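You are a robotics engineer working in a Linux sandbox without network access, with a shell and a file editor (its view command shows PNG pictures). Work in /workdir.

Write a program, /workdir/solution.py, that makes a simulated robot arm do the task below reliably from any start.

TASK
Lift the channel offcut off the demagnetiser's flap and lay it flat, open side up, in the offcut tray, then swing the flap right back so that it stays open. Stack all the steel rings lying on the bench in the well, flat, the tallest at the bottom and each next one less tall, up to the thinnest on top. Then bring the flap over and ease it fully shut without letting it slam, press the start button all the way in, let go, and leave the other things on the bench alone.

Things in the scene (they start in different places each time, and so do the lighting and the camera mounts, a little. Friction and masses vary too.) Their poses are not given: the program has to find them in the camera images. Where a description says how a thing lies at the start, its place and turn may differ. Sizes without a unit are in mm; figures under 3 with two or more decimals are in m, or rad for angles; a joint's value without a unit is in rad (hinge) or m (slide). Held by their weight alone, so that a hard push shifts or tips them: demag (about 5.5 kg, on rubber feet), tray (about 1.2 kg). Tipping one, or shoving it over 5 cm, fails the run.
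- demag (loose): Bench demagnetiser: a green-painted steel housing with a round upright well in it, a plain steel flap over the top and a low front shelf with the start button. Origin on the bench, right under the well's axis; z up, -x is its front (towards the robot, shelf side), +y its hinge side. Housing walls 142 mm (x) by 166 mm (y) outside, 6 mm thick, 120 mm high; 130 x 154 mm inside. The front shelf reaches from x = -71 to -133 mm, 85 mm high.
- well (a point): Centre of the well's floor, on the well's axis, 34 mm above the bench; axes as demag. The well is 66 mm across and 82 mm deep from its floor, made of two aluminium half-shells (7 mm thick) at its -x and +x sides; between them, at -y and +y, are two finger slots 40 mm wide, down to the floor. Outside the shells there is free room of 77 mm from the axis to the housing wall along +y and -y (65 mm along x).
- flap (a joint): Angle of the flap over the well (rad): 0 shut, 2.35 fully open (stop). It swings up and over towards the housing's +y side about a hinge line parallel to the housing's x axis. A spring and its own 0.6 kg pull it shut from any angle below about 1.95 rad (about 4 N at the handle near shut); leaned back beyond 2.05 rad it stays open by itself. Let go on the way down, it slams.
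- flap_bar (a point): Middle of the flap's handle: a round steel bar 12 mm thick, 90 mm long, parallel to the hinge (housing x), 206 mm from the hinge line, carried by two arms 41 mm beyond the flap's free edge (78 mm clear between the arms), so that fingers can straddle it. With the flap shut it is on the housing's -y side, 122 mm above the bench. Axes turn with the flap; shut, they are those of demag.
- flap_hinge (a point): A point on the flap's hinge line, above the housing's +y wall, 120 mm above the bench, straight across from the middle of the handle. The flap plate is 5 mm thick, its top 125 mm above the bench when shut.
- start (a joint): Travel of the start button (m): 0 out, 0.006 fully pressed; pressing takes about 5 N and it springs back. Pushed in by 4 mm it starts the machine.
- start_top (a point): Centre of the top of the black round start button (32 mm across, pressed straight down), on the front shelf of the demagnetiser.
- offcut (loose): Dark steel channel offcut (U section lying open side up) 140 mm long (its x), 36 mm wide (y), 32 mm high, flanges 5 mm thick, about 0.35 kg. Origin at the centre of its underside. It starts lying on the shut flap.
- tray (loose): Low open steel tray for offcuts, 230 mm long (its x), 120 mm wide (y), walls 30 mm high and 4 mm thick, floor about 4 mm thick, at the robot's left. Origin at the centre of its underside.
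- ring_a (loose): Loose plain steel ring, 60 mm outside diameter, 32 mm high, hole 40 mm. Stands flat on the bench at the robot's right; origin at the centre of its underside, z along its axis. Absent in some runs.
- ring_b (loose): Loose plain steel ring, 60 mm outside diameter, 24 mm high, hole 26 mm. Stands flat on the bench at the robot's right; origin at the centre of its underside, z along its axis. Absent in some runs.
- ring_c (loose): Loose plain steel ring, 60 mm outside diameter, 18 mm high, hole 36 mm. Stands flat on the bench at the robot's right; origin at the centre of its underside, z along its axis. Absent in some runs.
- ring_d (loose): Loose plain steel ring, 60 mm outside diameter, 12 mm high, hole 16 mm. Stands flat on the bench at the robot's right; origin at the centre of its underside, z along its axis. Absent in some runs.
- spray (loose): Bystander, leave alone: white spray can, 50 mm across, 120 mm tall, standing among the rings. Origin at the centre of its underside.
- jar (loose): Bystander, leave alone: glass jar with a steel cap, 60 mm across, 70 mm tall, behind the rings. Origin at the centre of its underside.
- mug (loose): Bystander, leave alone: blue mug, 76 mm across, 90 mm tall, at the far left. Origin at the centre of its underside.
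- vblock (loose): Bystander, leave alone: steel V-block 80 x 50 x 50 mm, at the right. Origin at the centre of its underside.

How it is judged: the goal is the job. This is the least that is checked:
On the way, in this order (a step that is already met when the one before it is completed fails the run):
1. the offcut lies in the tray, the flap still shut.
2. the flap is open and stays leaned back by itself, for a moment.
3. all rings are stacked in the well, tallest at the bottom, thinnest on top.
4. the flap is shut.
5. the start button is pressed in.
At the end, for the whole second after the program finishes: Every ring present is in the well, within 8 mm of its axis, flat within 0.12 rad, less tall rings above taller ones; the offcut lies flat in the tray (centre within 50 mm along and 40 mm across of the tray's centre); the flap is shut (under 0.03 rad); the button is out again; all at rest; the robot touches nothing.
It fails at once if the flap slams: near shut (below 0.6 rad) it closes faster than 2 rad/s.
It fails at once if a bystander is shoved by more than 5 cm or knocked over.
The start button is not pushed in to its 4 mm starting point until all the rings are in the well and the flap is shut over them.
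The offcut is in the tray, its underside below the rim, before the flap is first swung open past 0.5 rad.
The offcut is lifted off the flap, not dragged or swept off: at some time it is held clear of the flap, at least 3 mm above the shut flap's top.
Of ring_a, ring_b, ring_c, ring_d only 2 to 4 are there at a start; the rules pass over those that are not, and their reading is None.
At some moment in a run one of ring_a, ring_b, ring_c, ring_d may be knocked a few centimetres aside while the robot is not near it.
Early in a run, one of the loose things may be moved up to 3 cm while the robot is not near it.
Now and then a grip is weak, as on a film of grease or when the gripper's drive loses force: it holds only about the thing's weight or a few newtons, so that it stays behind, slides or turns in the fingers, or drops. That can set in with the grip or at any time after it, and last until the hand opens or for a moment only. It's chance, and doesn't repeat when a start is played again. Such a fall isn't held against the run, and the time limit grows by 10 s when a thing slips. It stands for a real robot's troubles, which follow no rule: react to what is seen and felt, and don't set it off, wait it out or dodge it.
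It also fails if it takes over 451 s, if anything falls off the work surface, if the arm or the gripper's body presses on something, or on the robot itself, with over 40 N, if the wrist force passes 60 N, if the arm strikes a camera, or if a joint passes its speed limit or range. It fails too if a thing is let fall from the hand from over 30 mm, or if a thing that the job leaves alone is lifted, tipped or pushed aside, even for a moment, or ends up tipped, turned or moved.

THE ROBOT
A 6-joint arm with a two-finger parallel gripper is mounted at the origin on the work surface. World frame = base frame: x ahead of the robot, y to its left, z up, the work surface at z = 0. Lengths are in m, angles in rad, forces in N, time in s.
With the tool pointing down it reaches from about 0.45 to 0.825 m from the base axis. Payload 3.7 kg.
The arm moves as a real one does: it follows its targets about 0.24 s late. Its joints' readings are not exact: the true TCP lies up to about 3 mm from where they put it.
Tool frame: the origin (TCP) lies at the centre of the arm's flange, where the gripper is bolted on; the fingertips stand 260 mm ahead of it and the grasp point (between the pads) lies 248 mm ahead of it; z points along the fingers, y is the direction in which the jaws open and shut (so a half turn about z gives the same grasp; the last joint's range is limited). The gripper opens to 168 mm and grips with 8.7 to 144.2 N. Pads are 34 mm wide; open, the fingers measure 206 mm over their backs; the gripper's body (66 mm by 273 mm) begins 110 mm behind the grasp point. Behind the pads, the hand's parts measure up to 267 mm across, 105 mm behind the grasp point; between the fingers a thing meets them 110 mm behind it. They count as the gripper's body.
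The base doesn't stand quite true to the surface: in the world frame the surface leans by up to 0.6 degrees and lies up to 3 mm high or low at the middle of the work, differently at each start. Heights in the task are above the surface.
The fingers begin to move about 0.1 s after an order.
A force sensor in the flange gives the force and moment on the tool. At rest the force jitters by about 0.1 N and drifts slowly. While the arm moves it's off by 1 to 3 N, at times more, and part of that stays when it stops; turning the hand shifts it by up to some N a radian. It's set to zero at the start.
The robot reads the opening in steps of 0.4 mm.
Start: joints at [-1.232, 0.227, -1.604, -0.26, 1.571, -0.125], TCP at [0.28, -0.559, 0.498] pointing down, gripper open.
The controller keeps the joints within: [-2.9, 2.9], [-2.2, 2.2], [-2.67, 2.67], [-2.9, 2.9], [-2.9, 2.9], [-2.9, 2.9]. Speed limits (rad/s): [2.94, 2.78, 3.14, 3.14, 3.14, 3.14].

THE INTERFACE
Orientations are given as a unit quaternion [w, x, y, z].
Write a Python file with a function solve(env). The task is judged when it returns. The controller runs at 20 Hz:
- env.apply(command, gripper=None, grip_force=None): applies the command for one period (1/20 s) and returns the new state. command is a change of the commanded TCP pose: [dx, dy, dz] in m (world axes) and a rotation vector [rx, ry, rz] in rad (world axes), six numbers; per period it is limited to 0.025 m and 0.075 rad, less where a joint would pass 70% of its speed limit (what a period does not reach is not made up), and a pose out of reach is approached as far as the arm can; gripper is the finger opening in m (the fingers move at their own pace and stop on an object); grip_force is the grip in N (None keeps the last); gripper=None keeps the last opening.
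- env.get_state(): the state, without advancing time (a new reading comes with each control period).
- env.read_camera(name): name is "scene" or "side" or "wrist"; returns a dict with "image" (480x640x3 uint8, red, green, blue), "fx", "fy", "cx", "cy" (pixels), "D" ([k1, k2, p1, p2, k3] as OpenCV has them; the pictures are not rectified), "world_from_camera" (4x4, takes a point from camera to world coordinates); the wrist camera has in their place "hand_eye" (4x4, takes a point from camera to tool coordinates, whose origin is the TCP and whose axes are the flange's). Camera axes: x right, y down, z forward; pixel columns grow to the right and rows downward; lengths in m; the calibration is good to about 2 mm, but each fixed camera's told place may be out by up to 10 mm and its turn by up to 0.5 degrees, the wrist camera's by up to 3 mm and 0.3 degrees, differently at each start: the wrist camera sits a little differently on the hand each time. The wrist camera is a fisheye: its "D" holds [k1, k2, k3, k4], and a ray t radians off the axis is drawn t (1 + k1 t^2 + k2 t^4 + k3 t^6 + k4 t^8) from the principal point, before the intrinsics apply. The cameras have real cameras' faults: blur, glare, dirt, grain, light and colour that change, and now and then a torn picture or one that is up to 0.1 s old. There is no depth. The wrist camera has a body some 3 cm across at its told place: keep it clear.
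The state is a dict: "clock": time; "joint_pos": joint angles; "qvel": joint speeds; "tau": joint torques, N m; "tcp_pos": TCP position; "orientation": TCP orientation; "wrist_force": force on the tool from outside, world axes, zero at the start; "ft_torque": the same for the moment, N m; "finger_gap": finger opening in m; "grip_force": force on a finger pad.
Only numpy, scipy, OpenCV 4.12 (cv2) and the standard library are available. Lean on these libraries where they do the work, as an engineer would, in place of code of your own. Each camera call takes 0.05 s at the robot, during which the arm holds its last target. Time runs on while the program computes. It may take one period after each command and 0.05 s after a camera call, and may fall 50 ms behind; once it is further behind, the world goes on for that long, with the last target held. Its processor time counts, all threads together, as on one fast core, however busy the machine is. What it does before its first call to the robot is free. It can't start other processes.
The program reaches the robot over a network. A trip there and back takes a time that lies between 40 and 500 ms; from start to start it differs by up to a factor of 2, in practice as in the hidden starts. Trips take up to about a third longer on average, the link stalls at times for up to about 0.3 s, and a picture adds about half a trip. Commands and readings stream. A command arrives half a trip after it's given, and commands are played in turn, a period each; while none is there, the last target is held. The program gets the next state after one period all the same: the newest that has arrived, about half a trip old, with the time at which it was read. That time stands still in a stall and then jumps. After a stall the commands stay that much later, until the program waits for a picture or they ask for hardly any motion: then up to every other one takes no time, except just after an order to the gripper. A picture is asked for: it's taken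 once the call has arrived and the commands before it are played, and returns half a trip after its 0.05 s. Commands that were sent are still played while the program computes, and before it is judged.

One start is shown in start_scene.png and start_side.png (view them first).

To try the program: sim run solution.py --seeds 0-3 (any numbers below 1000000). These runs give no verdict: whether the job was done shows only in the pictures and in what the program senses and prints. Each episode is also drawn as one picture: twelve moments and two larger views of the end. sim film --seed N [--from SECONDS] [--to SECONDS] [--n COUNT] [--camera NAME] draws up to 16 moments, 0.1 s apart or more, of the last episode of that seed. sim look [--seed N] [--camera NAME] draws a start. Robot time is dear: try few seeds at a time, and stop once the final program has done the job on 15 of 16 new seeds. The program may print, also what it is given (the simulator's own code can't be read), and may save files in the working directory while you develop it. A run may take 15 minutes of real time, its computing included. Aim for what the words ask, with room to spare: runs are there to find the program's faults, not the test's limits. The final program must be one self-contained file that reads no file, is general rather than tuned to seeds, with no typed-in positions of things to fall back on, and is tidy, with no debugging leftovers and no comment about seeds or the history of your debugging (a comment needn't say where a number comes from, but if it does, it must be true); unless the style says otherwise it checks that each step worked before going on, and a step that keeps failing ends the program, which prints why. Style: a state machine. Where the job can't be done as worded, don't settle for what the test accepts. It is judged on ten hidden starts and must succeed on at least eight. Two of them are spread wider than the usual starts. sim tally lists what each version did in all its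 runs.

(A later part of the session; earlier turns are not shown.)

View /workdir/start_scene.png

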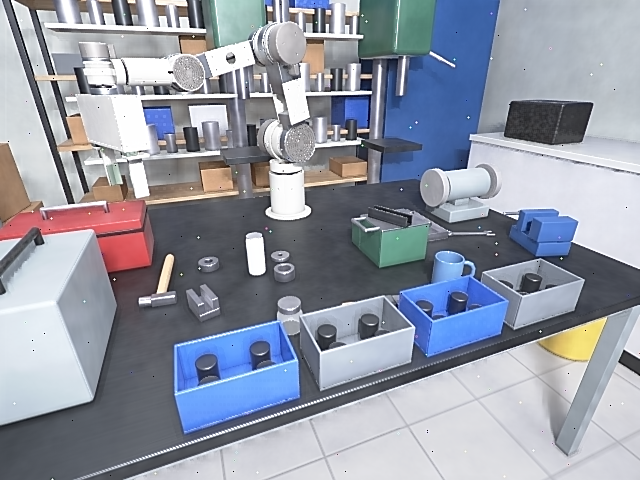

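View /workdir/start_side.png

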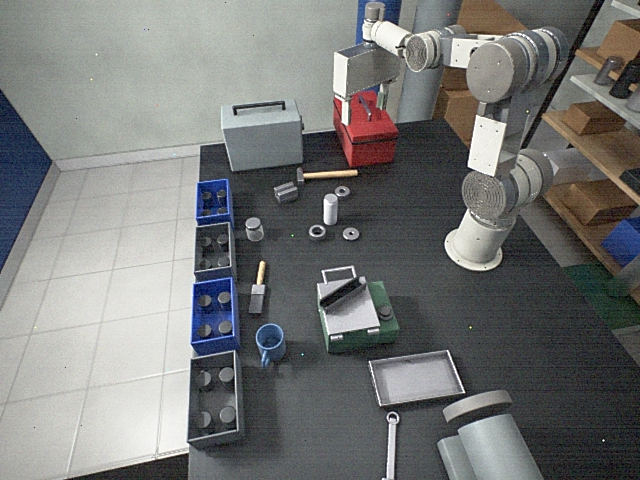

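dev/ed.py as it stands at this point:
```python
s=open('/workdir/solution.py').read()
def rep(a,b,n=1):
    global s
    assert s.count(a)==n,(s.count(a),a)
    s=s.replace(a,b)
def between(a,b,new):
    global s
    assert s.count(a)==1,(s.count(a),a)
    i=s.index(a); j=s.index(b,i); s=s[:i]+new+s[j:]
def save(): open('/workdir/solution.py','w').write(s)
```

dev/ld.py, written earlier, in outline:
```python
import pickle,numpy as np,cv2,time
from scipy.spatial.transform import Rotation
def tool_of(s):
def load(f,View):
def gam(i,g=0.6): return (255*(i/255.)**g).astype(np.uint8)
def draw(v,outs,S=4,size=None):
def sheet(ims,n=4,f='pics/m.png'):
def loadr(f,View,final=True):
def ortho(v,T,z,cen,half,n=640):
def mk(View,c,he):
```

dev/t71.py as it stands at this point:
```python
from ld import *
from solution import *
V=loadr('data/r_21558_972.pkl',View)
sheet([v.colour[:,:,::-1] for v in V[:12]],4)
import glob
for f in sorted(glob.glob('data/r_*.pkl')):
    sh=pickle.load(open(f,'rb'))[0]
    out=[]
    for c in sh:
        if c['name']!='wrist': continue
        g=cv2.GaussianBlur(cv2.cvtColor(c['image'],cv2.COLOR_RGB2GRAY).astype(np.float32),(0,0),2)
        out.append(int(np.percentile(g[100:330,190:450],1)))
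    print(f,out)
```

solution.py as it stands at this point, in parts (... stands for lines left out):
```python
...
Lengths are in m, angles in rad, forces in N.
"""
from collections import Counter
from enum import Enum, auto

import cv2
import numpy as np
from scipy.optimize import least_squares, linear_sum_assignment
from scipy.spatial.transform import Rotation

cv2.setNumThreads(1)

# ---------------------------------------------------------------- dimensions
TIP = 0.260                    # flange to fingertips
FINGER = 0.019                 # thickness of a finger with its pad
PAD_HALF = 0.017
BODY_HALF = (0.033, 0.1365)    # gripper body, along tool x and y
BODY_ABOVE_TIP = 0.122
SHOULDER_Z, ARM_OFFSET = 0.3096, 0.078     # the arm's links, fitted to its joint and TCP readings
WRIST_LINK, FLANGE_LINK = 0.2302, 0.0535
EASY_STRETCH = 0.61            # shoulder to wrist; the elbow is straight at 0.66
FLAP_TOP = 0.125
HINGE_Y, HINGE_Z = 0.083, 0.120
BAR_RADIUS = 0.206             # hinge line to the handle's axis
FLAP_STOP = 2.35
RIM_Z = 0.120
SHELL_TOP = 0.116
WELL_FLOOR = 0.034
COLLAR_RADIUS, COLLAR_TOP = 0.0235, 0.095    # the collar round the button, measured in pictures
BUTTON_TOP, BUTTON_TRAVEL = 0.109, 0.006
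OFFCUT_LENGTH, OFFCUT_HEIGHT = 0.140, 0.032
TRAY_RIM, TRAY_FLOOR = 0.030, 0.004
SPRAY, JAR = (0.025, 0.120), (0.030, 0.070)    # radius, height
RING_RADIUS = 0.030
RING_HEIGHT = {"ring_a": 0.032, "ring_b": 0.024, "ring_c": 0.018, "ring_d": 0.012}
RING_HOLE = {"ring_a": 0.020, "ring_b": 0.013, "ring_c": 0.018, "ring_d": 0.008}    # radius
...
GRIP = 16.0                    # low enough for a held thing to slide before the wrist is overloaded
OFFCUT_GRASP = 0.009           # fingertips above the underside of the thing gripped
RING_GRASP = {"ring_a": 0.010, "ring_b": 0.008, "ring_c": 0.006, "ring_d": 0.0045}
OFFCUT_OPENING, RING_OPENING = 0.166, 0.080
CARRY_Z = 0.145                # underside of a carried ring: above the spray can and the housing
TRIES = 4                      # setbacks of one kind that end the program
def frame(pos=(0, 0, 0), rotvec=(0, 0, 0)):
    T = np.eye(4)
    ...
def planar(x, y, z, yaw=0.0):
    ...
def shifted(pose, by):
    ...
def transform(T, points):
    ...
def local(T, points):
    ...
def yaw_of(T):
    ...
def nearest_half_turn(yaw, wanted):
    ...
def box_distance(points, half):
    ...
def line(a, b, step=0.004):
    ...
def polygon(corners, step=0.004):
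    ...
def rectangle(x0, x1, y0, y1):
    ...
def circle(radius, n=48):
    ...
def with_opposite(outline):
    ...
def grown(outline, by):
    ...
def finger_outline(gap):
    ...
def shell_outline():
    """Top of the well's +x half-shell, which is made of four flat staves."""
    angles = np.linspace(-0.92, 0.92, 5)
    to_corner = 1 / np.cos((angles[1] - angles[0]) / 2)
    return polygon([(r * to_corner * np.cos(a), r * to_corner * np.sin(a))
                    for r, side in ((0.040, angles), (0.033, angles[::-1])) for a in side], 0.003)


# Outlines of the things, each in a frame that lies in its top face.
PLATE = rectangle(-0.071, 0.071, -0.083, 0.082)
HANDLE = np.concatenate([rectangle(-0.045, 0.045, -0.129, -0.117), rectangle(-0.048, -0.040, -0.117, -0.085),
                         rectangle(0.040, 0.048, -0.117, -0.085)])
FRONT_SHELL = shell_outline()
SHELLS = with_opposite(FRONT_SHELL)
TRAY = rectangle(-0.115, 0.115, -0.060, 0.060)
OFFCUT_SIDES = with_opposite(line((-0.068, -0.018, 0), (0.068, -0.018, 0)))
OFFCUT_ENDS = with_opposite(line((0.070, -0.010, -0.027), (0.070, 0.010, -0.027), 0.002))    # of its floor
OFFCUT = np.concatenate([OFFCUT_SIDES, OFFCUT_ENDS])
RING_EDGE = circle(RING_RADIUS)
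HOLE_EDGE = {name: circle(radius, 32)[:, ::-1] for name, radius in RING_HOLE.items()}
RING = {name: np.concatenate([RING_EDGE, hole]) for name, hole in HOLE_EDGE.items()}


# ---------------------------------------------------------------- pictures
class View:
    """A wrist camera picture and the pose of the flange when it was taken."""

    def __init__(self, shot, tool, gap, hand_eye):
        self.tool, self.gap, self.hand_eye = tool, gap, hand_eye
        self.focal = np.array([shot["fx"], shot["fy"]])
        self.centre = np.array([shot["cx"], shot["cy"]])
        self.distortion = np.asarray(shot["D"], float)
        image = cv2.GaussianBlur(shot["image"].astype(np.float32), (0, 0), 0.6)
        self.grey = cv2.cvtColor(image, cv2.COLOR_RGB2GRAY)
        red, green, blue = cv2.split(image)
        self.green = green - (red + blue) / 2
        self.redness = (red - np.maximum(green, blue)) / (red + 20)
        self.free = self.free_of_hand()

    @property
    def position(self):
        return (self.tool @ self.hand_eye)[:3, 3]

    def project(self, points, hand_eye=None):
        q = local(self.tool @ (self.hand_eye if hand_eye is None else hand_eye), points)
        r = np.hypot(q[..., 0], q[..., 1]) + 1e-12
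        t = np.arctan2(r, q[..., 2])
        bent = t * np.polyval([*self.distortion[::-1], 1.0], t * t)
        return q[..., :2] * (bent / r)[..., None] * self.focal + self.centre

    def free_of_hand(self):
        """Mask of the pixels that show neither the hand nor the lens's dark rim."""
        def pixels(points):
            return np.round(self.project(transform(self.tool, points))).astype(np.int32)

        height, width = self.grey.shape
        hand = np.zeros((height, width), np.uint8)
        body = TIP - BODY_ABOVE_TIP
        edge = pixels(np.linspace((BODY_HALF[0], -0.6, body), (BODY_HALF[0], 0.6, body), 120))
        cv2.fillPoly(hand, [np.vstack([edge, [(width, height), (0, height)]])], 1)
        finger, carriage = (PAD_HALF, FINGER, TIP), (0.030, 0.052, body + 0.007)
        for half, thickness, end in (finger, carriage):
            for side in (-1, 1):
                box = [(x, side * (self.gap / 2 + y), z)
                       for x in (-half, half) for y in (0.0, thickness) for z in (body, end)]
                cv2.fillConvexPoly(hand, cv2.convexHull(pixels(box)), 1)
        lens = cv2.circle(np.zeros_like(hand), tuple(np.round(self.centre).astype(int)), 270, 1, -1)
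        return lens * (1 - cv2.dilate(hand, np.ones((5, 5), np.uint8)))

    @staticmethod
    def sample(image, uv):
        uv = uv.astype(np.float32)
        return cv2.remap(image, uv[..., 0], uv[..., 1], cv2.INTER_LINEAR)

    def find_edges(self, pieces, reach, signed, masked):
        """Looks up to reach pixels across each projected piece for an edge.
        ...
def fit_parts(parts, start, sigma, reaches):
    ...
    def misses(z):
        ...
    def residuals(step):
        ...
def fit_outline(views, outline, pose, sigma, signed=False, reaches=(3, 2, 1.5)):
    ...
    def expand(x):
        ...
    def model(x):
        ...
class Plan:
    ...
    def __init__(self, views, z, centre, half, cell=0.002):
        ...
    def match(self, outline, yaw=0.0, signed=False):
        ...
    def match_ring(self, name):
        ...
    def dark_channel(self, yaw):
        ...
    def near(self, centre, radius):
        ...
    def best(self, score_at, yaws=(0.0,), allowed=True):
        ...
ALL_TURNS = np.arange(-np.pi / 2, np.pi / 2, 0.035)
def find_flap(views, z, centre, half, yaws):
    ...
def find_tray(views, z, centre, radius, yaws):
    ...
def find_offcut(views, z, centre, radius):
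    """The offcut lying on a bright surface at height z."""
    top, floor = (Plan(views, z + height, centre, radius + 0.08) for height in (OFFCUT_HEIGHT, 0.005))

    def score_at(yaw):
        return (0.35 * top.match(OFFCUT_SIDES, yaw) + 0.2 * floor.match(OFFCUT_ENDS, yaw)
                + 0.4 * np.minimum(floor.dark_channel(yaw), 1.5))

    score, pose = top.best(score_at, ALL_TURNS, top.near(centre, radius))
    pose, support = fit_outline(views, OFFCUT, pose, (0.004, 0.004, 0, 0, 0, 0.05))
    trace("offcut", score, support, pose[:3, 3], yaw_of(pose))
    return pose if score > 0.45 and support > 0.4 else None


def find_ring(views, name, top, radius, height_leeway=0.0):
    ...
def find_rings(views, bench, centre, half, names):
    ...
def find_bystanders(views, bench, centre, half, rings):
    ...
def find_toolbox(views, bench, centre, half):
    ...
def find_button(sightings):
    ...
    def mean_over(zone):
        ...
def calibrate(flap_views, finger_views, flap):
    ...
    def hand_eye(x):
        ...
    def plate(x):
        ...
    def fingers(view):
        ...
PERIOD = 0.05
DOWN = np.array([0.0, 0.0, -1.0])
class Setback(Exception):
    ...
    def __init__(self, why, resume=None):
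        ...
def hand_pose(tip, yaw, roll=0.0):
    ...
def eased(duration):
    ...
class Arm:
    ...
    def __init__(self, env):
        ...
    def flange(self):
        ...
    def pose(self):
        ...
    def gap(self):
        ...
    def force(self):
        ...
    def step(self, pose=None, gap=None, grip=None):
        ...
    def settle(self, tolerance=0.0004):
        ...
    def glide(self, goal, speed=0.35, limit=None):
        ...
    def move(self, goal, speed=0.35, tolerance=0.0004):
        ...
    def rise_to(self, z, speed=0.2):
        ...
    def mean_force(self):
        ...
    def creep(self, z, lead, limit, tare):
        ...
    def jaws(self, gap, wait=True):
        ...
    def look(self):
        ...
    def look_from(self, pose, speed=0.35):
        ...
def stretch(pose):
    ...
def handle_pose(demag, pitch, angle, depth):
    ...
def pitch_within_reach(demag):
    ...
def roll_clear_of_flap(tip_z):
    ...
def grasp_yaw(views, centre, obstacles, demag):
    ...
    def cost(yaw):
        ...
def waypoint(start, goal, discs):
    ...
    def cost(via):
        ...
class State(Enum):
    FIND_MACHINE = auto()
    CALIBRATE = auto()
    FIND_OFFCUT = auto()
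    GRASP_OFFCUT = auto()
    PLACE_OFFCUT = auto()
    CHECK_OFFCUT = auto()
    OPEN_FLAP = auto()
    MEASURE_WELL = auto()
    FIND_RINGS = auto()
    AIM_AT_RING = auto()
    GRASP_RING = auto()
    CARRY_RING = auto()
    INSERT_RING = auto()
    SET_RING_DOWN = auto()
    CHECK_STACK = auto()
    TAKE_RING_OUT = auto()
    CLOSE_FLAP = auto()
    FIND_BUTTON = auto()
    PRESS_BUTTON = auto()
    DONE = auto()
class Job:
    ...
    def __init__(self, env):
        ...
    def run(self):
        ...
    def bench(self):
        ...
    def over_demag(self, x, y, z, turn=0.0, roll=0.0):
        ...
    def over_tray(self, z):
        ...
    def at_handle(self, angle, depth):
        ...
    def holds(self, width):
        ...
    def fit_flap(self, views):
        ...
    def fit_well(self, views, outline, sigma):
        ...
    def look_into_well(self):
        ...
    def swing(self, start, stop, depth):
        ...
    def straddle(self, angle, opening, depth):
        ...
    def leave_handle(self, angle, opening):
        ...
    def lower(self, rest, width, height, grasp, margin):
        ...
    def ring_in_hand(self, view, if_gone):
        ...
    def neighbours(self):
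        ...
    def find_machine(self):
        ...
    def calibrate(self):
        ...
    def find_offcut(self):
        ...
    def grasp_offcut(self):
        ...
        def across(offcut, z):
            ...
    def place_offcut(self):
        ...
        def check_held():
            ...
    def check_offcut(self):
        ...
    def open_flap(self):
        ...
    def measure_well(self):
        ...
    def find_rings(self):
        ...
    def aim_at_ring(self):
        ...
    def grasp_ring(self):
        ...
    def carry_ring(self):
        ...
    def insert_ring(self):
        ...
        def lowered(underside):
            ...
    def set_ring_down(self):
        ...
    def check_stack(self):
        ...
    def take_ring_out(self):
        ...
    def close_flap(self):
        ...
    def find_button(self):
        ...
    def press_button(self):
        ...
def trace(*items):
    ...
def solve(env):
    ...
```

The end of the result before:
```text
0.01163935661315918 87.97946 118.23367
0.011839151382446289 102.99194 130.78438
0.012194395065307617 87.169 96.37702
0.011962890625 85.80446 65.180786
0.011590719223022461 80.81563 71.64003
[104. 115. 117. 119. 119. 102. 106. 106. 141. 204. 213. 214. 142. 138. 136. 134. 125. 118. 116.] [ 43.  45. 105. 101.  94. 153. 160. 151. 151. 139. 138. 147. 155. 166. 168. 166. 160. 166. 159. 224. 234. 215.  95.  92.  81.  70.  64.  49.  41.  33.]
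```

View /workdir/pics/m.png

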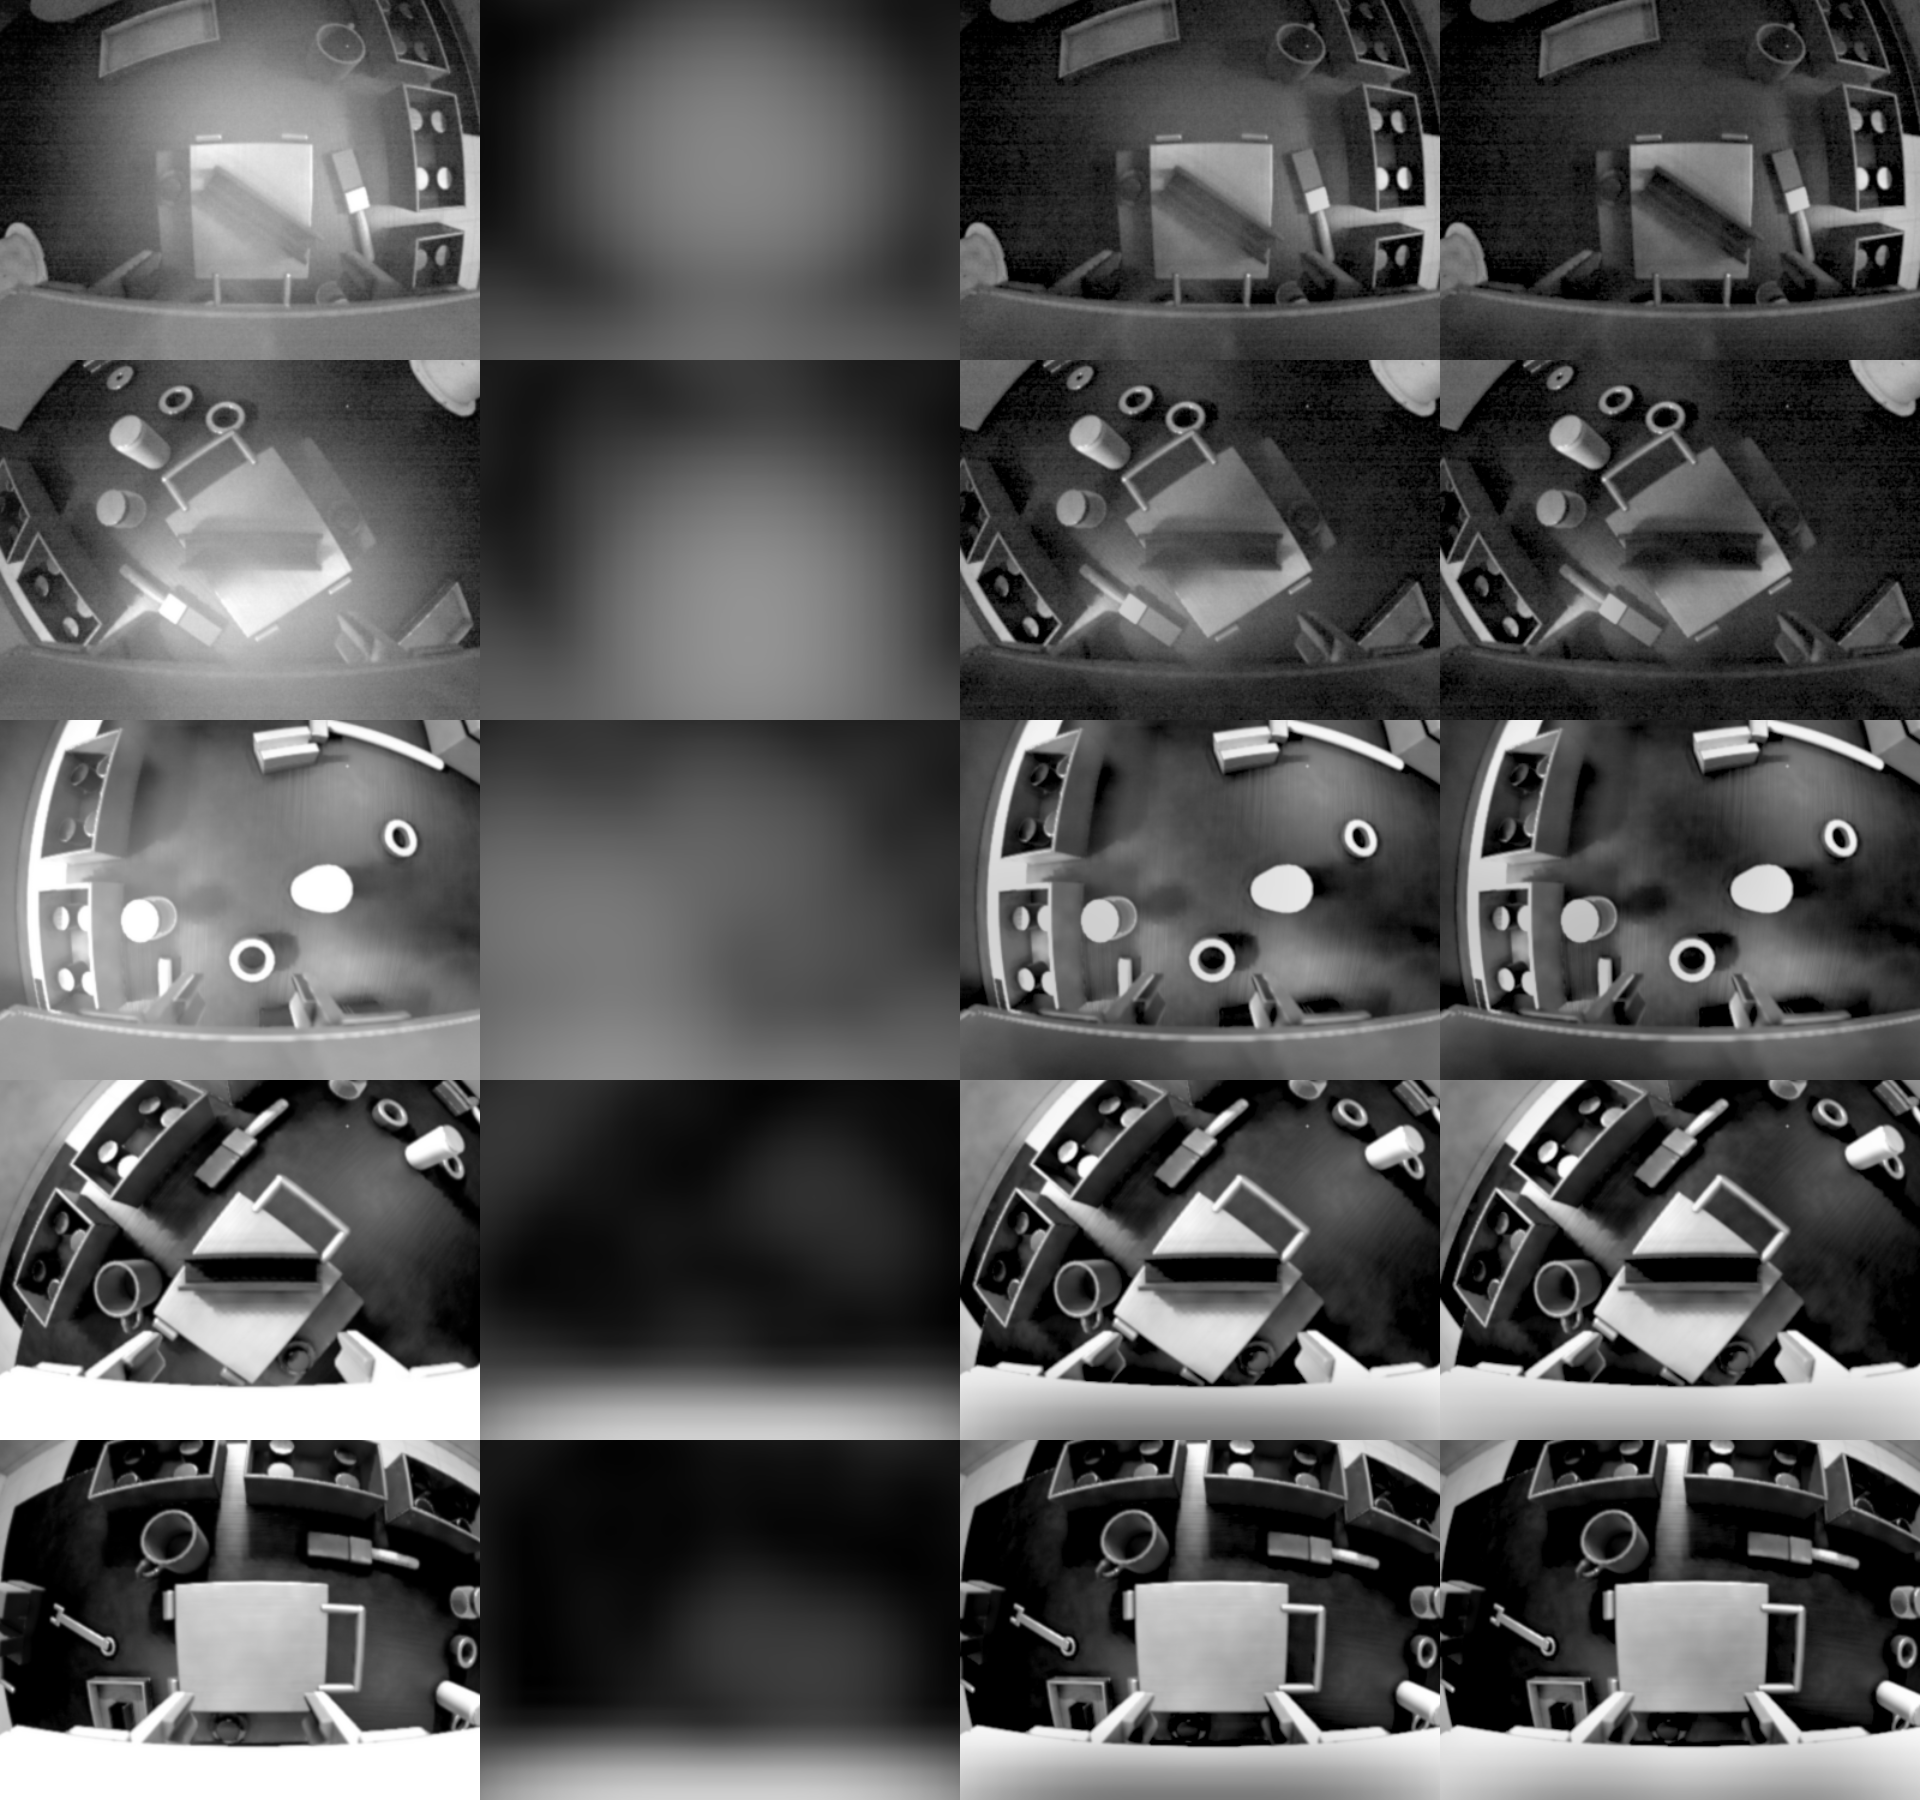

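```bash
cd /workdir && cp solution.py dev/sol_v16.py && cat > dev/e60.py <<'E'
from ed import *
rep('from scipy.optimize','from scipy.ndimage import distance_transform_edt, grey_opening\nfrom scipy.optimize')
between('        image = cv2.GaussianBlur(shot["image"]','    @property\n    def position','''        image = cv2.GaussianBlur(shot["image"].astype(np.float32), (0, 0), 0.6)
        grey = cv2.cvtColor(image, cv2.COLOR_RGB2GRAY)
        self.free = self.free_of_hand(*grey.shape)
        glare = self.glare(grey)
        self.grey = np.maximum(grey - glare, 0)
        red, green, blue = cv2.split(image)
        self.green = green - (red + blue) / 2
        self.redness = (red - np.maximum(green, blue)) / (np.maximum(red - glare, 0) + 20)

''')
rep('def free_of_hand(self):','def free_of_hand(self, height, width):')
rep('        height, width = self.grey.shape\n','')
rep('''    @staticmethod
    def sample(''','''    def glare(self, grey, cell=16):
        """The veil that glare lays over the picture: a smooth sheet just under its darkest pixels."""
        cells = np.s_[cell // 2::cell, cell // 2::cell]
        darkest = cv2.erode(cv2.blur(grey, (5, 5)), np.ones((cell, cell), np.uint8))[cells]
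        nearest_free = distance_transform_edt(self.free[cells] == 0, return_distances=False, return_indices=True)
        dome = -0.01 * cell ** 2 * (np.mgrid[-8:9, -8:9] ** 2).sum(0)
        sheet = grey_opening(darkest[tuple(nearest_free)], structure=dome, mode="nearest")
        return cv2.resize(cv2.GaussianBlur(sheet, (0, 0), 1.0), grey.shape[::-1])

    @staticmethod
    def sample(''')
save()
E
python3 dev/e60.py
cat > dev/replay.py <<'E'
"""Plays recorded pictures through a version of the program with a do-nothing arm."""
import sys,importlib.util,pickle
from ld import *
def module(path):
    sp=importlib.util.spec_from_file_location('m',path); m=importlib.util.module_from_spec(sp); sp.loader.exec_module(m); return m
class End(Exception): pass
def replay(m,f):
    shots,log=pickle.load(open(f,'rb')); shots=[c for c in shots if c['name']=='wrist']
    class A(m.Arm):
        def __init__(s,env): s.i=0; s.state=shots[0]['state']; s.target=m.hand_pose((0.28,-0.55,0.24),0); s.hand_eye=None; s.closed=False; s.g=0.168
        pose=property(lambda s:s.target)
        def step(s,pose=None,gap=None,grip=None):
            if pose is not None: s.target=pose
        def settle(s,t=0): return True
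        def glide(s,goal,speed=0,limit=None): s.target=goal; return True
        def creep(s,z,lead,limit,tare):
            s.target=m.shifted(s.target,(0,0,z-s.target[2,3])); return limit==10
        def jaws(s,gap,wait=True): s.g=gap
        @property
        def gap(s):
            if s.g>0: return s.g
            return shots[min(s.i,len(shots)-1)]['state']['finger_gap']
        def look(s):
            if s.i>=len(shots): raise End
            c=shots[s.i]; s.i+=1; s.state=c['state']
            if s.hand_eye is None: s.hand_eye=np.array(c['hand_eye'])
            T=tool_of(c['state']); d=np.linalg.norm(m.transform(T,(0,0,m.TIP))-s.target[:3,3])
            print('      view',s.i-1,'off %.0f'%(1000*d) if d>0.01 else '')
            return m.View(c,T,c['state']['finger_gap'],s.hand_eye)
    o=m.Arm; m.Arm=A
    try: m.solve(None)
    except End: print('out of pictures')
    m.Arm=o
if __name__=='__main__':
    m=module(sys.argv[1])
    for f in sys.argv[2:]: print('=====',f); replay(m,f)
E
for f in r_21558_972 r_21706_970 r_21832_973 r_21836_974 r_21305_725; do python3 dev/replay.py dev/sol_v16.py data/$f.pkl > /tmp/a_$f.txt 2>&1; python3 dev/replay.py solution.py data/$f.pkl > /tmp/b_$f.txt 2>&1; done
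for f in r_21558_972 r_21706_970; do diff -y -W 200 --expand-tabs <(grep -v view /tmp/a_$f.txt) <(grep -v view /tmp/b_$f.txt) | cut -c1-200; done
```

```text
===== data/r_21558_972.pkl                                                                            ===== data/r_21558_972.pkl
   7.1 FIND_MACHINE                                                                                      7.1 FIND_MACHINE
   flap match 0.604 0.599                                                                          |     flap match 0.612 0.6
   tray match 0.782 0.736                                                                          |     tray match 0.806 0.739
   10.3 CALIBRATE                                                                                        10.3 CALIBRATE
   flap match 0.599 0.538                                                                          |     flap match 0.679 0.598
   calibration [-0.8731  0.5925 -2.6362  0.8892  1.6231  4.3298  0.5092  0.8171 -0.6144 -2.0565  0 |     calibration [-0.8661  0.6177 -2.7259  0.8212  1.6131  4.4334  0.5318  0.8272 -0.5892 -2.0579  0
   offcut 0.466 0.452 [0.6131 0.0504 0.1544] -0.714                                                |     offcut 0.694 0.627 [0.6132 0.0501 0.1543] -0.716
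   21.6 GRASP_OFFCUT                                                                                     21.6 GRASP_OFFCUT
   offcut 0.277 0.333 [0.6126 0.0502 0.1544] -0.716                                                |     offcut 0.765 0.91 [0.6126 0.05   0.1543] -0.716
GRASP_OFFCUT: the offcut is not where it was seen                                                  |  GRASP_OFFCUT: the fingers did not close on the offcut
   24.8 FIND_OFFCUT                                                                                      24.8 FIND_OFFCUT
   flap match 0.567 0.538                                                                          |     flap match 0.664 0.611
   flap 0.915 [-0.4292  0.1909  0.1916] -0.011                                                     |     flap 0.94 [-0.4239  0.2017  0.2023] -0.012
   offcut 0.316 0.381 [0.6126 0.0502 0.1546] -0.718                                                |     offcut 0.637 0.436 [0.6145 0.0525 0.1545] -0.675
FIND_OFFCUT: the offcut is not lying on the flap                                                   |     27.9 GRASP_OFFCUT
   27.9 CHECK_OFFCUT                                                                               |     offcut 0.223 0.277 [0.5792 0.0481 0.1545] -1.206
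   offcut 0.169 0.248 [0.415  0.4032 0.0336] 1.554                                                 |  GRASP_OFFCUT: the offcut is not where it was seen
CHECK_OFFCUT: the offcut is not lying flat in the tray                                             <
   32.9 FIND_OFFCUT                                                                                      32.9 FIND_OFFCUT
   flap match 0.576 0.528                                                                          |     flap match 0.672 0.603
   flap 0.874 [-0.0998 -0.1463  0.1103] -0.01                                                      |     flap 0.91 [-0.095  -0.1676  0.1285] -0.01
   offcut 0.314 0.388 [0.6127 0.0499 0.1547] -0.716                                                |     offcut 0.658 0.841 [0.6127 0.0495 0.1546] -0.714
FIND_OFFCUT: the offcut is not lying on the flap                                                   |     37.2 GRASP_OFFCUT
   37.2 CHECK_OFFCUT                                                                               |     offcut 0.6 0.342 [0.6525 0.0428 0.1546] 0.391
   offcut 0.16 0.217 [0.5093 0.4108 0.0337] -1.549                                                 |  GRASP_OFFCUT: the offcut is not where it was seen
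CHECK_OFFCUT: the offcut is not lying flat in the tray                                             <
   42.2 FIND_OFFCUT                                                                                      42.2 FIND_OFFCUT
   flap match 0.575 0.529                                                                          |     flap match 0.668 0.602
   flap 0.864 [-0.0382 -0.0699  0.0867] -0.008                                                     |     flap 0.898 [-0.0297 -0.0581  0.1   ] -0.009
   offcut 0.313 0.354 [0.6123 0.0503 0.1548] -0.714                                                |     offcut 0.636 0.482 [0.6123 0.0518 0.1547] -0.712
FIND_OFFCUT: the offcut is not lying on the flap                                                   |     46.5 GRASP_OFFCUT
   46.5 CHECK_OFFCUT                                                                               |     offcut 0.237 0.366 [0.577  0.0442 0.1547] -1.301
   offcut 0.159 0.281 [0.515  0.4107 0.0338] 1.212                                                 |  GRASP_OFFCUT: the offcut is not where it was seen
CHECK_OFFCUT: the offcut is not lying flat in the tray                                             <
   51.6 FIND_OFFCUT                                                                                      51.6 FIND_OFFCUT
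   flap match 0.577 0.533                                                                          |     flap match 0.672 0.602
   flap 0.877 [0.0352 0.1089 0.0746] -0.009                                                        |     flap 0.898 [0.0501 0.1025 0.0865] -0.009
   offcut 0.314 0.339 [0.6124 0.0503 0.1548] -0.716                                                |     offcut 0.657 0.428 [0.613  0.0531 0.1548] -0.694
FIND_OFFCUT: the offcut is not lying on the flap                                                   |     56.1 GRASP_OFFCUT
Stopped: FIND_OFFCUT keeps failing: the offcut is not lying on the flap                            |  out of pictures
===== data/r_21706_970.pkl                                                                            ===== data/r_21706_970.pkl
   6.9 FIND_MACHINE                                                                                      6.9 FIND_MACHINE
   flap match 0.669 0.64                                                                           |     flap match 0.672 0.644
   tray match 0.888 0.921                                                                          |     tray match 0.9 0.921
   10.0 CALIBRATE                                                                                        10.0 CALIBRATE
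   flap match 0.663 0.609                                                                          |     flap match 0.68 0.625
   calibration [-0.5463  0.9204 -0.5647  0.3215  0.8874 11.8947  0.8408  0.9751 -0.869   0.1966 -0 |     calibration [-0.5479  0.9183 -0.5902  0.3043  0.8713 11.8662  0.8436  0.9753 -0.874   0.2005 -0
   offcut 1.004 0.849 [0.6337 0.1747 0.1564] 0.716                                                 |     offcut 1.01 0.857 [0.6338 0.1748 0.1564] 0.716
   21.4 GRASP_OFFCUT                                                                                     21.4 GRASP_OFFCUT
   offcut 0.98 0.708 [0.6299 0.1769 0.1564] 0.72                                                   |     offcut 0.983 0.767 [0.634  0.1749 0.1564] 0.717
   24.4 PLACE_OFFCUT                                                                                     24.4 PLACE_OFFCUT
   tray match 0.436 1.0                                                                            |     tray match 0.449 1.0
   tray [-0.5808 -0.0747 -0.5647]                                                                  |     tray [-0.5861 -0.0682 -0.5902]
   lowered False 26.5 0.12                                                                               lowered False 26.5 0.12
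PLACE_OFFCUT: the offcut slipped out of the fingers                                                   PLACE_OFFCUT: the offcut slipped out of the fingers
   35.5 CHECK_OFFCUT                                                                                     35.5 CHECK_OFFCUT
   offcut 0.973 0.909 [0.4304 0.4203 0.0354] 0.04                                                  |     offcut 1.102 0.909 [0.4304 0.4203 0.0354] 0.04
   51.5 OPEN_FLAP                                                                                        51.5 OPEN_FLAP
   flap match 0.704 0.673                                                                          |     flap match 0.714 0.689
   flap 0.799 [ 0.4352 -0.2857  0.2488] -0.001                                                     |     flap 0.808 [ 0.4277 -0.2738  0.2555] -0.001
   pitch 0.15                                                                                            pitch 0.15
   55.0 MEASURE_WELL                                                                                     55.0 MEASURE_WELL
   well 0.927 [ -1.0181   0.3381 116.5115] 0.0                                                     |     well 0.927 [ -1.0134   0.3296 116.5215] 0.0
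   74.8 FIND_RINGS                                                                                       74.8 FIND_RINGS
   spot 0.957 ['a 0.28 24.0', 'b 0.48 20.8', 'c 0.89 18.8', 'd 0.44 16.1'] [ 0.494  -0.258   0.032 |     spot 0.959 ['a 0.27 23.9', 'b 0.49 20.7', 'c 0.89 18.8', 'd 0.21 12.6'] [ 0.494  -0.258   0.032
   spot 0.916 ['a 0.79 33.1', 'b 0.39 28.3', 'c 0.31 22.1', 'd 0.31 10.9'] [ 0.648  -0.212   0.032 |     spot 0.92 ['a 0.79 33.1', 'b 0.38 26.1', 'c 0.31 21.9', 'd 0.29 11.3'] [ 0.648  -0.212   0.0322
   spot 0.382 ['a 0.14 32.5', 'b 0.17 24.3', 'c 0.18 18.4', 'd 0.17 12.5'] [0.584  0.188  0.0322]  |     spot 0.385 ['a 0.15 32.4', 'b 0.17 24.4', 'c 0.18 18.5', 'd 0.13 12.9'] [0.584  0.188  0.0322]
   bystander 0.839 [ 0.558  -0.19    0.1202]                                                       |     bystander 0.845 [ 0.558  -0.19    0.1202]
   bystander 0.844 [ 0.746  -0.204   0.0702]                                                       |     bystander 0.847 [ 0.746  -0.204   0.0702]
   83.7 AIM_AT_RING                                                                                      83.7 AIM_AT_RING
   ring ring_a 0.973 1.0 [-0.0017  0.0016  0.    ]                                                 |     ring ring_a 0.974 1.0 [-0.0017  0.0016  0.    ]
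   88.1 GRASP_RING                                                                                       88.1 GRASP_RING
   ring ring_a 0.977 0.975 [-0.0006 -0.0002  0.    ]                                               |     ring ring_a 0.977 0.975 [-0.0006 -0.0003  0.    ]
   90.7 CARRY_RING                                                                                       90.7 CARRY_RING
   in hand 0.912 [-0.0487  0.4849  0.911 ] 0.018 0.061                                             |     in hand 0.917 [-0.0472  0.4512  0.9893] 0.022 0.061
   97.2 INSERT_RING                                                                                      97.2 INSERT_RING
INSERT_RING: the ring slipped out of the fingers                                                      INSERT_RING: the ring slipped out of the fingers
   101.1 CHECK_STACK                                                                                     101.1 CHECK_STACK
   ring ring_a 0.494 0.937 [-0.0001  0.0005 -0.004 ]                                               |     ring ring_a 0.497 0.937 [-0.0002  0.0005 -0.004 ]
   119.0 AIM_AT_RING                                                                                     119.0 AIM_AT_RING
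   ring ring_c 0.974 1.0 [-0.0005  0.0006  0.    ]                                                 |     ring ring_c 0.975 1.0 [-0.0005  0.0006  0.    ]
   123.1 GRASP_RING                                                                                      123.1 GRASP_RING
   ring ring_c 0.978 1.0 [-0.0007 -0.0003  0.    ]                                                       ring ring_c 0.978 1.0 [-0.0007 -0.0003  0.    ]
   125.7 CARRY_RING                                                                                      125.7 CARRY_RING
   in hand 0.919 [ 0.0663 -0.188   1.0277] 0.002 0.06                                              |     in hand 0.904 [ 0.0658 -0.1848  1.0169] 0.002 0.06
   133.4 INSERT_RING                                                                                     133.4 INSERT_RING
INSERT_RING: the ring slipped out of the fingers                                                      INSERT_RING: the ring slipped out of the fingers
   137.8 CHECK_STACK                                                                                     137.8 CHECK_STACK
   ring ring_c 0.549 0.856 [ 0.0005  0.0004 -0.0039]                                               |     ring ring_c 0.554 0.857 [ 0.0005  0.0004 -0.0039]
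   ring ring_a 0.753 0.827 [-0.0017  0.0004  0.    ]                                               |     ring ring_a 0.758 0.828 [-0.0017  0.0004  0.    ]
CHECK_STACK: the ring is not lying flat on the stack                                                  CHECK_STACK: the ring is not lying flat on the stack
   153.3 FIND_RINGS                                                                                      153.3 FIND_RINGS
   spot 0.406 ['b 0.16 24.3', 'c 0.17 18.4', 'd 0.20 13.2'] [0.584  0.188  0.0242]                 |     spot 0.409 ['b 0.18 24.3', 'c 0.19 18.4', 'd 0.20 13.3'] [0.584  0.188  0.0242]
                                                                                                   >     spot 0.353 ['b 0.14 24.5', 'c 0.20 17.9', 'd 0.18 11.5'] [0.724  0.188  0.0242]
                                                                                                   >     spot 0.351 ['b 0.26 25.2', 'c 0.25 18.6', 'd 0.27 12.1'] [ 0.802  -0.036   0.0242]
FIND_RINGS: ring_c is not to be seen on the bench                                                     FIND_RINGS: ring_c is not to be seen on the bench
   162.1 CHECK_STACK                                                                                     162.1 CHECK_STACK
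   ring ring_c 0.002 0.0 [0.004  0.0055 0.    ]                                                    |     ring ring_c 0.002 0.0 [0.0025 0.0055 0.    ]
   ring ring_a 0.002 0.0 [0.0025 0.0055 0.    ]                                                    |     ring ring_a 0.003 0.0 [0.001  0.0055 0.    ]
CHECK_STACK: the ring is not lying flat on the stack                                                  CHECK_STACK: the ring is not lying flat on the stack
   184.4 TAKE_RING_OUT                                                                                   184.4 TAKE_RING_OUT
TAKE_RING_OUT: the ring is not in the well, or stands on its edge there                               TAKE_RING_OUT: the ring is not in the well, or stands on its edge there
   184.4 FIND_RINGS                                                                                      184.4 FIND_RINGS
out of pictures                                                                                       out of pictures
```

```bash
cd /workdir && cat > dev/e61.py <<'E'
from ed import *
rep('''    pose, support = fit_outline(views, OFFCUT, pose, (0.004, 0.004, 0, 0, 0, 0.05))
''','''    # Its shadow and the flanges' inner edges run beside its sides, so the fit is started from several places.
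    starts = [pose @ planar(0, y, 0, yaw) for y in (0, -0.003, 0.003) for yaw in (0, -0.035, 0.035)]
    pose, support = max((fit_outline(views, OFFCUT, start, (0.004, 0.004, 0, 0, 0, 0.05)) for start in starts),
                        key=lambda fit: fit[1])
''')
save()
E
python3 dev/e61.py
cat > dev/t73.py <<'E'
from ld import *
import replay,glob,time
M=[replay.module('dev/sol_v16.py'),replay.module('solution.py')]
for f in sorted(glob.glob('data/r_*.pkl'))[1:]:
  for m in M:
    out=[]; m.trace=lambda *a: out.append(a)
    V=loadr(f,m.View)
    flap=m.find_flap(V[:2], m.FLAP_TOP, (0.62, 0.12), (0.34, 0.38), np.arange(-1.0, 1.0, 0.035))
    flap=m.find_flap(V[2:5], m.FLAP_TOP, flap[:3,3], 0.2, m.yaw_of(flap)+np.linspace(-.35,.35,21))
    flap,s=m.fit_outline(V[2:5],m.PLATE,flap,(0.005,0.005,0.003,0,0,0.05),reaches=(5,3,2,1.5))
    t=time.process_time(); ref=m.find_offcut(V[2:5],flap[2,3],flap[:3,3],0.07); t=time.process_time()-t; s='%.2fs %.2f %.2f |'%(t,*out[-1][1:3])
    ref=m.planar(*out[-1][3],out[-1][4])
    for v in V[2:6]:
        m.find_offcut([v],flap[2,3],flap[:3,3],0.07); _,a,b,p,y=out[-1]
        d=1000*m.local(ref,p); s+=' %.2f %.2f (%5.1f %5.1f %6.3f) |'%(a,b,d[0],d[1],m.nearest_half_turn(y-m.yaw_of(ref),0))
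    print(f[5:12],s)
E
python3 dev/t73.py
```

```text
r_18308 0.85s 0.85 0.83 | 0.86 0.91 (  0.5  -0.2 -0.001) | 0.92 0.76 ( -0.1  -0.7  0.001) | 0.85 0.99 ( -0.3   0.2  0.000) | 0.73 0.82 ( -0.8  -0.2  0.003) |
r_18308 0.97s 1.05 0.86 | 1.10 0.98 (  0.6  -0.2  0.000) | 1.05 0.82 ( -0.1  -0.7 -0.000) | 1.01 1.00 ( -0.3   0.2 -0.000) | 0.88 0.89 ( -0.7  -0.3  0.006) |
r_19006 0.80s 0.74 0.67 | 0.81 0.72 (  0.4  -0.4 -0.013) | 0.77 0.69 ( -0.3   0.2  0.002) | 0.69 0.75 ( -0.2   0.0  0.003) | 0.71 0.80 (  0.8   0.6  0.009) |
r_19006 0.99s 0.80 0.71 | 0.87 0.75 (  0.3  -0.4 -0.013) | 0.79 0.72 ( -0.4   0.2  0.002) | 0.80 0.84 ( -0.0   0.0  0.003) | 0.78 0.82 (  0.8   0.6  0.004) |
r_19080 0.88s 1.04 0.87 | 1.06 0.95 (  0.7  -0.1  0.002) | 1.05 0.85 ( -0.8  -0.3  0.003) | 1.01 0.89 ( -0.5   0.5 -0.002) | 0.93 0.89 (  2.0   0.1  0.002) |
r_19080 1.03s 1.04 0.88 | 1.07 0.96 (  0.7  -0.1  0.002) | 1.05 0.85 ( -0.8  -0.3  0.003) | 1.05 0.90 ( -0.4   0.5 -0.001) | 0.94 0.89 (  2.0   0.1  0.002) |
r_19111 0.83s 1.03 0.90 | 1.03 0.88 ( -0.3  -0.4 -0.003) | 1.03 0.96 ( -0.3  -0.0  0.001) | 1.04 0.96 (  0.9   0.4  0.001) | 0.90 0.90 ( -1.0   0.3 -0.004) |
r_19111 0.95s 1.04 0.91 | 1.06 0.91 ( -0.3  -0.4 -0.003) | 1.03 0.98 ( -0.4  -0.0  0.001) | 1.04 0.96 (  0.9   0.4  0.001) | 0.94 0.91 ( -1.0   0.3 -0.004) |
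r_19145 0.80s 0.96 0.84 | 0.99 0.88 (  0.7   0.1  0.002) | 0.85 0.81 ( -0.2  -0.3 -0.001) | 1.00 0.82 ( -0.7   0.1  0.000) | 0.92 1.00 ( -0.1   0.1 -0.002) |
r_19145 0.93s 0.95 0.85 | 0.99 0.88 (  0.7   0.0  0.001) | 0.84 0.81 ( -0.2  -0.2 -0.002) | 1.00 0.82 ( -0.7   0.1  0.000) | 0.92 1.00 ( -0.1   0.1 -0.002) |
r_19772 0.79s 1.03 0.91 | 1.03 0.89 ( -0.3  -0.0 -0.002) | 1.03 0.92 (  0.1  -0.1  0.001) | 1.03 0.91 (  0.5   0.2  0.002) | 0.91 0.92 ( -1.2   0.2 -0.002) |
r_19772 1.11s 1.04 0.92 | 1.06 0.89 ( -0.3   0.0 -0.002) | 1.03 0.89 (  0.1  -0.1  0.002) | 1.05 0.92 (  0.5   0.2  0.003) | 0.94 0.92 ( -1.2   0.2 -0.002) |
r_19843 0.82s 0.97 0.76 | 0.99 0.51 ( -1.7  -0.3 -0.028) | 1.06 0.88 ( -1.9   2.0  0.016) | 0.79 0.78 ( -3.9   0.1 -0.000) | 0.80 0.83 ( -1.8   1.6  0.011) |
r_19843 0.99s 0.96 0.78 | 1.00 0.61 (  2.1   2.5  0.007) | 1.06 0.91 (  1.9   2.1  0.018) | 0.77 0.78 ( -0.2   0.1 -0.002) | 0.80 0.83 (  2.1   1.6  0.009) |
r_20020 0.86s 0.96 0.84 | 0.99 0.91 (  0.6   0.3  0.001) | 0.85 0.79 (  0.0  -0.1 -0.001) | 1.00 0.83 ( -0.5  -0.1  0.000) | 0.94 1.00 ( -0.3   0.2 -0.001) |
r_20020 1.02s 0.95 0.84 | 0.99 0.91 (  0.6   0.3  0.001) | 0.84 0.80 (  0.0  -0.0 -0.001) | 1.00 0.83 ( -0.5  -0.1  0.000) | 0.94 1.00 ( -0.3   0.2 -0.001) |
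r_20790 0.81s 0.99 0.72 | 1.07 0.90 (  0.2  -0.6  0.004) | 0.84 0.65 (  0.1   0.2 -0.000) | 0.98 0.84 (  0.4   0.0 -0.004) | 0.73 0.77 ( -0.1   0.0 -0.001) |
r_20790 1.10s 0.99 0.72 | 1.07 0.84 (  0.2  -0.6  0.005) | 0.83 0.67 (  0.0   0.2 -0.001) | 0.99 0.84 (  0.4  -0.0 -0.003) | 0.73 0.77 ( -0.1   0.0 -0.001) |
r_20792 0.92s 0.93 0.76 | 0.98 0.82 ( -0.1   0.0 -0.006) | 0.87 0.60 ( -0.1  -0.3  0.002) | 0.99 0.83 ( -0.5  -0.1  0.004) | 0.86 0.95 ( -0.9  -0.6  0.005) |
r_20792 1.84s 0.93 0.77 | 0.97 0.81 ( -0.1  -0.0 -0.005) | 0.87 0.69 (  0.4   0.3  0.003) | 0.99 0.84 ( -0.5  -0.1  0.004) | 0.85 0.96 ( -0.9  -0.6  0.005) |
r_20871 1.40s 0.96 0.84 | 1.00 0.90 (  0.6   0.3  0.001) | 0.85 0.78 (  0.0  -0.0 -0.002) | 1.00 0.83 ( -0.5  -0.1  0.000) | 0.95 1.00 (  0.2   0.2 -0.001) |
r_20871 1.51s 0.95 0.84 | 1.00 0.89 (  0.6   0.3  0.001) | 0.84 0.79 (  0.0  -0.0 -0.002) | 1.00 0.83 ( -0.5  -0.1  0.001) | 0.94 1.00 (  0.2   0.2 -0.001) |
r_21237 1.15s 0.96 0.84 | 0.99 0.88 (  0.5   0.3  0.002) | 0.85 0.78 (  0.0  -0.1 -0.001) | 1.00 0.83 ( -0.5  -0.1  0.000) | 1.04 0.84 (  0.0  -0.1 -0.003) |
r_21237 1.61s 0.95 0.84 | 0.99 0.88 (  0.6   0.3  0.002) | 0.84 0.79 (  0.0  -0.0 -0.001) | 1.00 0.83 ( -0.5  -0.1  0.001) | 1.03 0.84 ( -0.0  -0.1 -0.002) |
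r_21251 1.54s 0.99 0.70 | 1.07 0.90 (  0.2  -0.6  0.004) | 0.84 0.60 (  0.1   0.1  0.001) | 0.98 0.84 (  0.4  -0.0 -0.003) | 0.85 0.85 (  0.9  -1.2  0.001) |
r_21251 1.69s 0.99 0.72 | 1.07 0.80 (  0.2  -0.6  0.004) | 0.83 0.63 (  0.1   0.2 -0.000) | 0.99 0.84 (  0.4   0.0 -0.004) | 0.83 0.84 (  0.9  -1.2  0.001) |
r_21305 1.43s 0.93 0.76 | 0.97 0.80 ( -0.1  -0.0 -0.004) | 0.87 0.67 (  0.3   0.1  0.001) | 0.99 0.82 ( -0.5  -0.1  0.004) | 0.96 0.83 ( -0.9  -0.7  0.001) |
r_21305 2.06s 0.92 0.75 | 0.97 0.81 ( -0.1  -0.0 -0.005) | 0.87 0.70 (  0.4   0.2  0.003) | 0.99 0.81 ( -0.5  -0.1  0.004) | 0.97 0.83 ( -0.9  -0.7  0.001) |
r_21558 1.34s 0.47 0.46 | 0.25 0.13 (  0.3  -2.2  0.034) | 0.86 0.75 ( -0.2   0.1  0.000) | 0.30 0.47 ( -0.0  -0.1 -0.000) | 0.28 0.33 ( -0.4  -0.5 -0.003) |
r_21558 1.34s 0.69 0.68 | 0.65 0.58 ( -0.2  -4.6 -0.002) | 0.87 0.79 ( -0.3   0.1  0.002) | 0.60 0.78 ( -0.0  -0.0  0.001) | 0.76 0.91 ( -0.4  -0.6 -0.002) |
r_21706 1.02s 1.00 0.86 | 1.02 0.92 ( -0.1  -0.0  0.002) | 1.00 0.66 ( -0.5   0.7  0.002) | 1.00 0.68 (  1.1   4.6 -0.004) | 0.98 0.84 ( -0.5  -0.1  0.002) |
r_21706 1.17s 1.01 0.86 | 1.02 0.94 ( -0.0  -0.0  0.002) | 0.99 0.80 (  0.2  -0.1  0.000) | 1.00 0.83 (  0.0   0.3  0.003) | 0.99 0.84 ( -0.0  -0.1  0.002) |
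r_21832 1.13s 1.06 0.88 | 1.05 0.93 (  1.3  -0.1 -0.001) | 1.09 0.88 ( -0.4   0.0  0.001) | 1.02 0.93 ( -0.0   0.0  0.001) | 1.00 0.93 (  0.1   0.1  0.001) |
r_21832 1.36s 1.07 0.89 | 1.05 0.93 (  1.3  -0.1 -0.002) | 1.09 0.88 ( -0.4   0.0  0.001) | 1.07 0.94 ( -0.0   0.0  0.000) | 1.03 0.93 (  0.1   0.1  0.001) |
r_21836 1.06s 0.93 0.85 | 0.92 0.50 (  0.2  -2.3  0.050) | 0.92 0.89 ( -0.4  -0.0 -0.001) | 1.06 0.97 ( -0.4  -0.1  0.001) | 0.78 0.52 ( -1.1   1.2 -0.042) |
r_21836 1.17s 0.98 0.86 | 1.03 0.80 (  0.4  -4.4  0.005) | 0.94 0.89 ( -0.3   0.0 -0.001) | 1.06 0.98 ( -0.4  -0.1  0.001) | 0.87 0.76 ( -1.4  -0.3 -0.004) |
```

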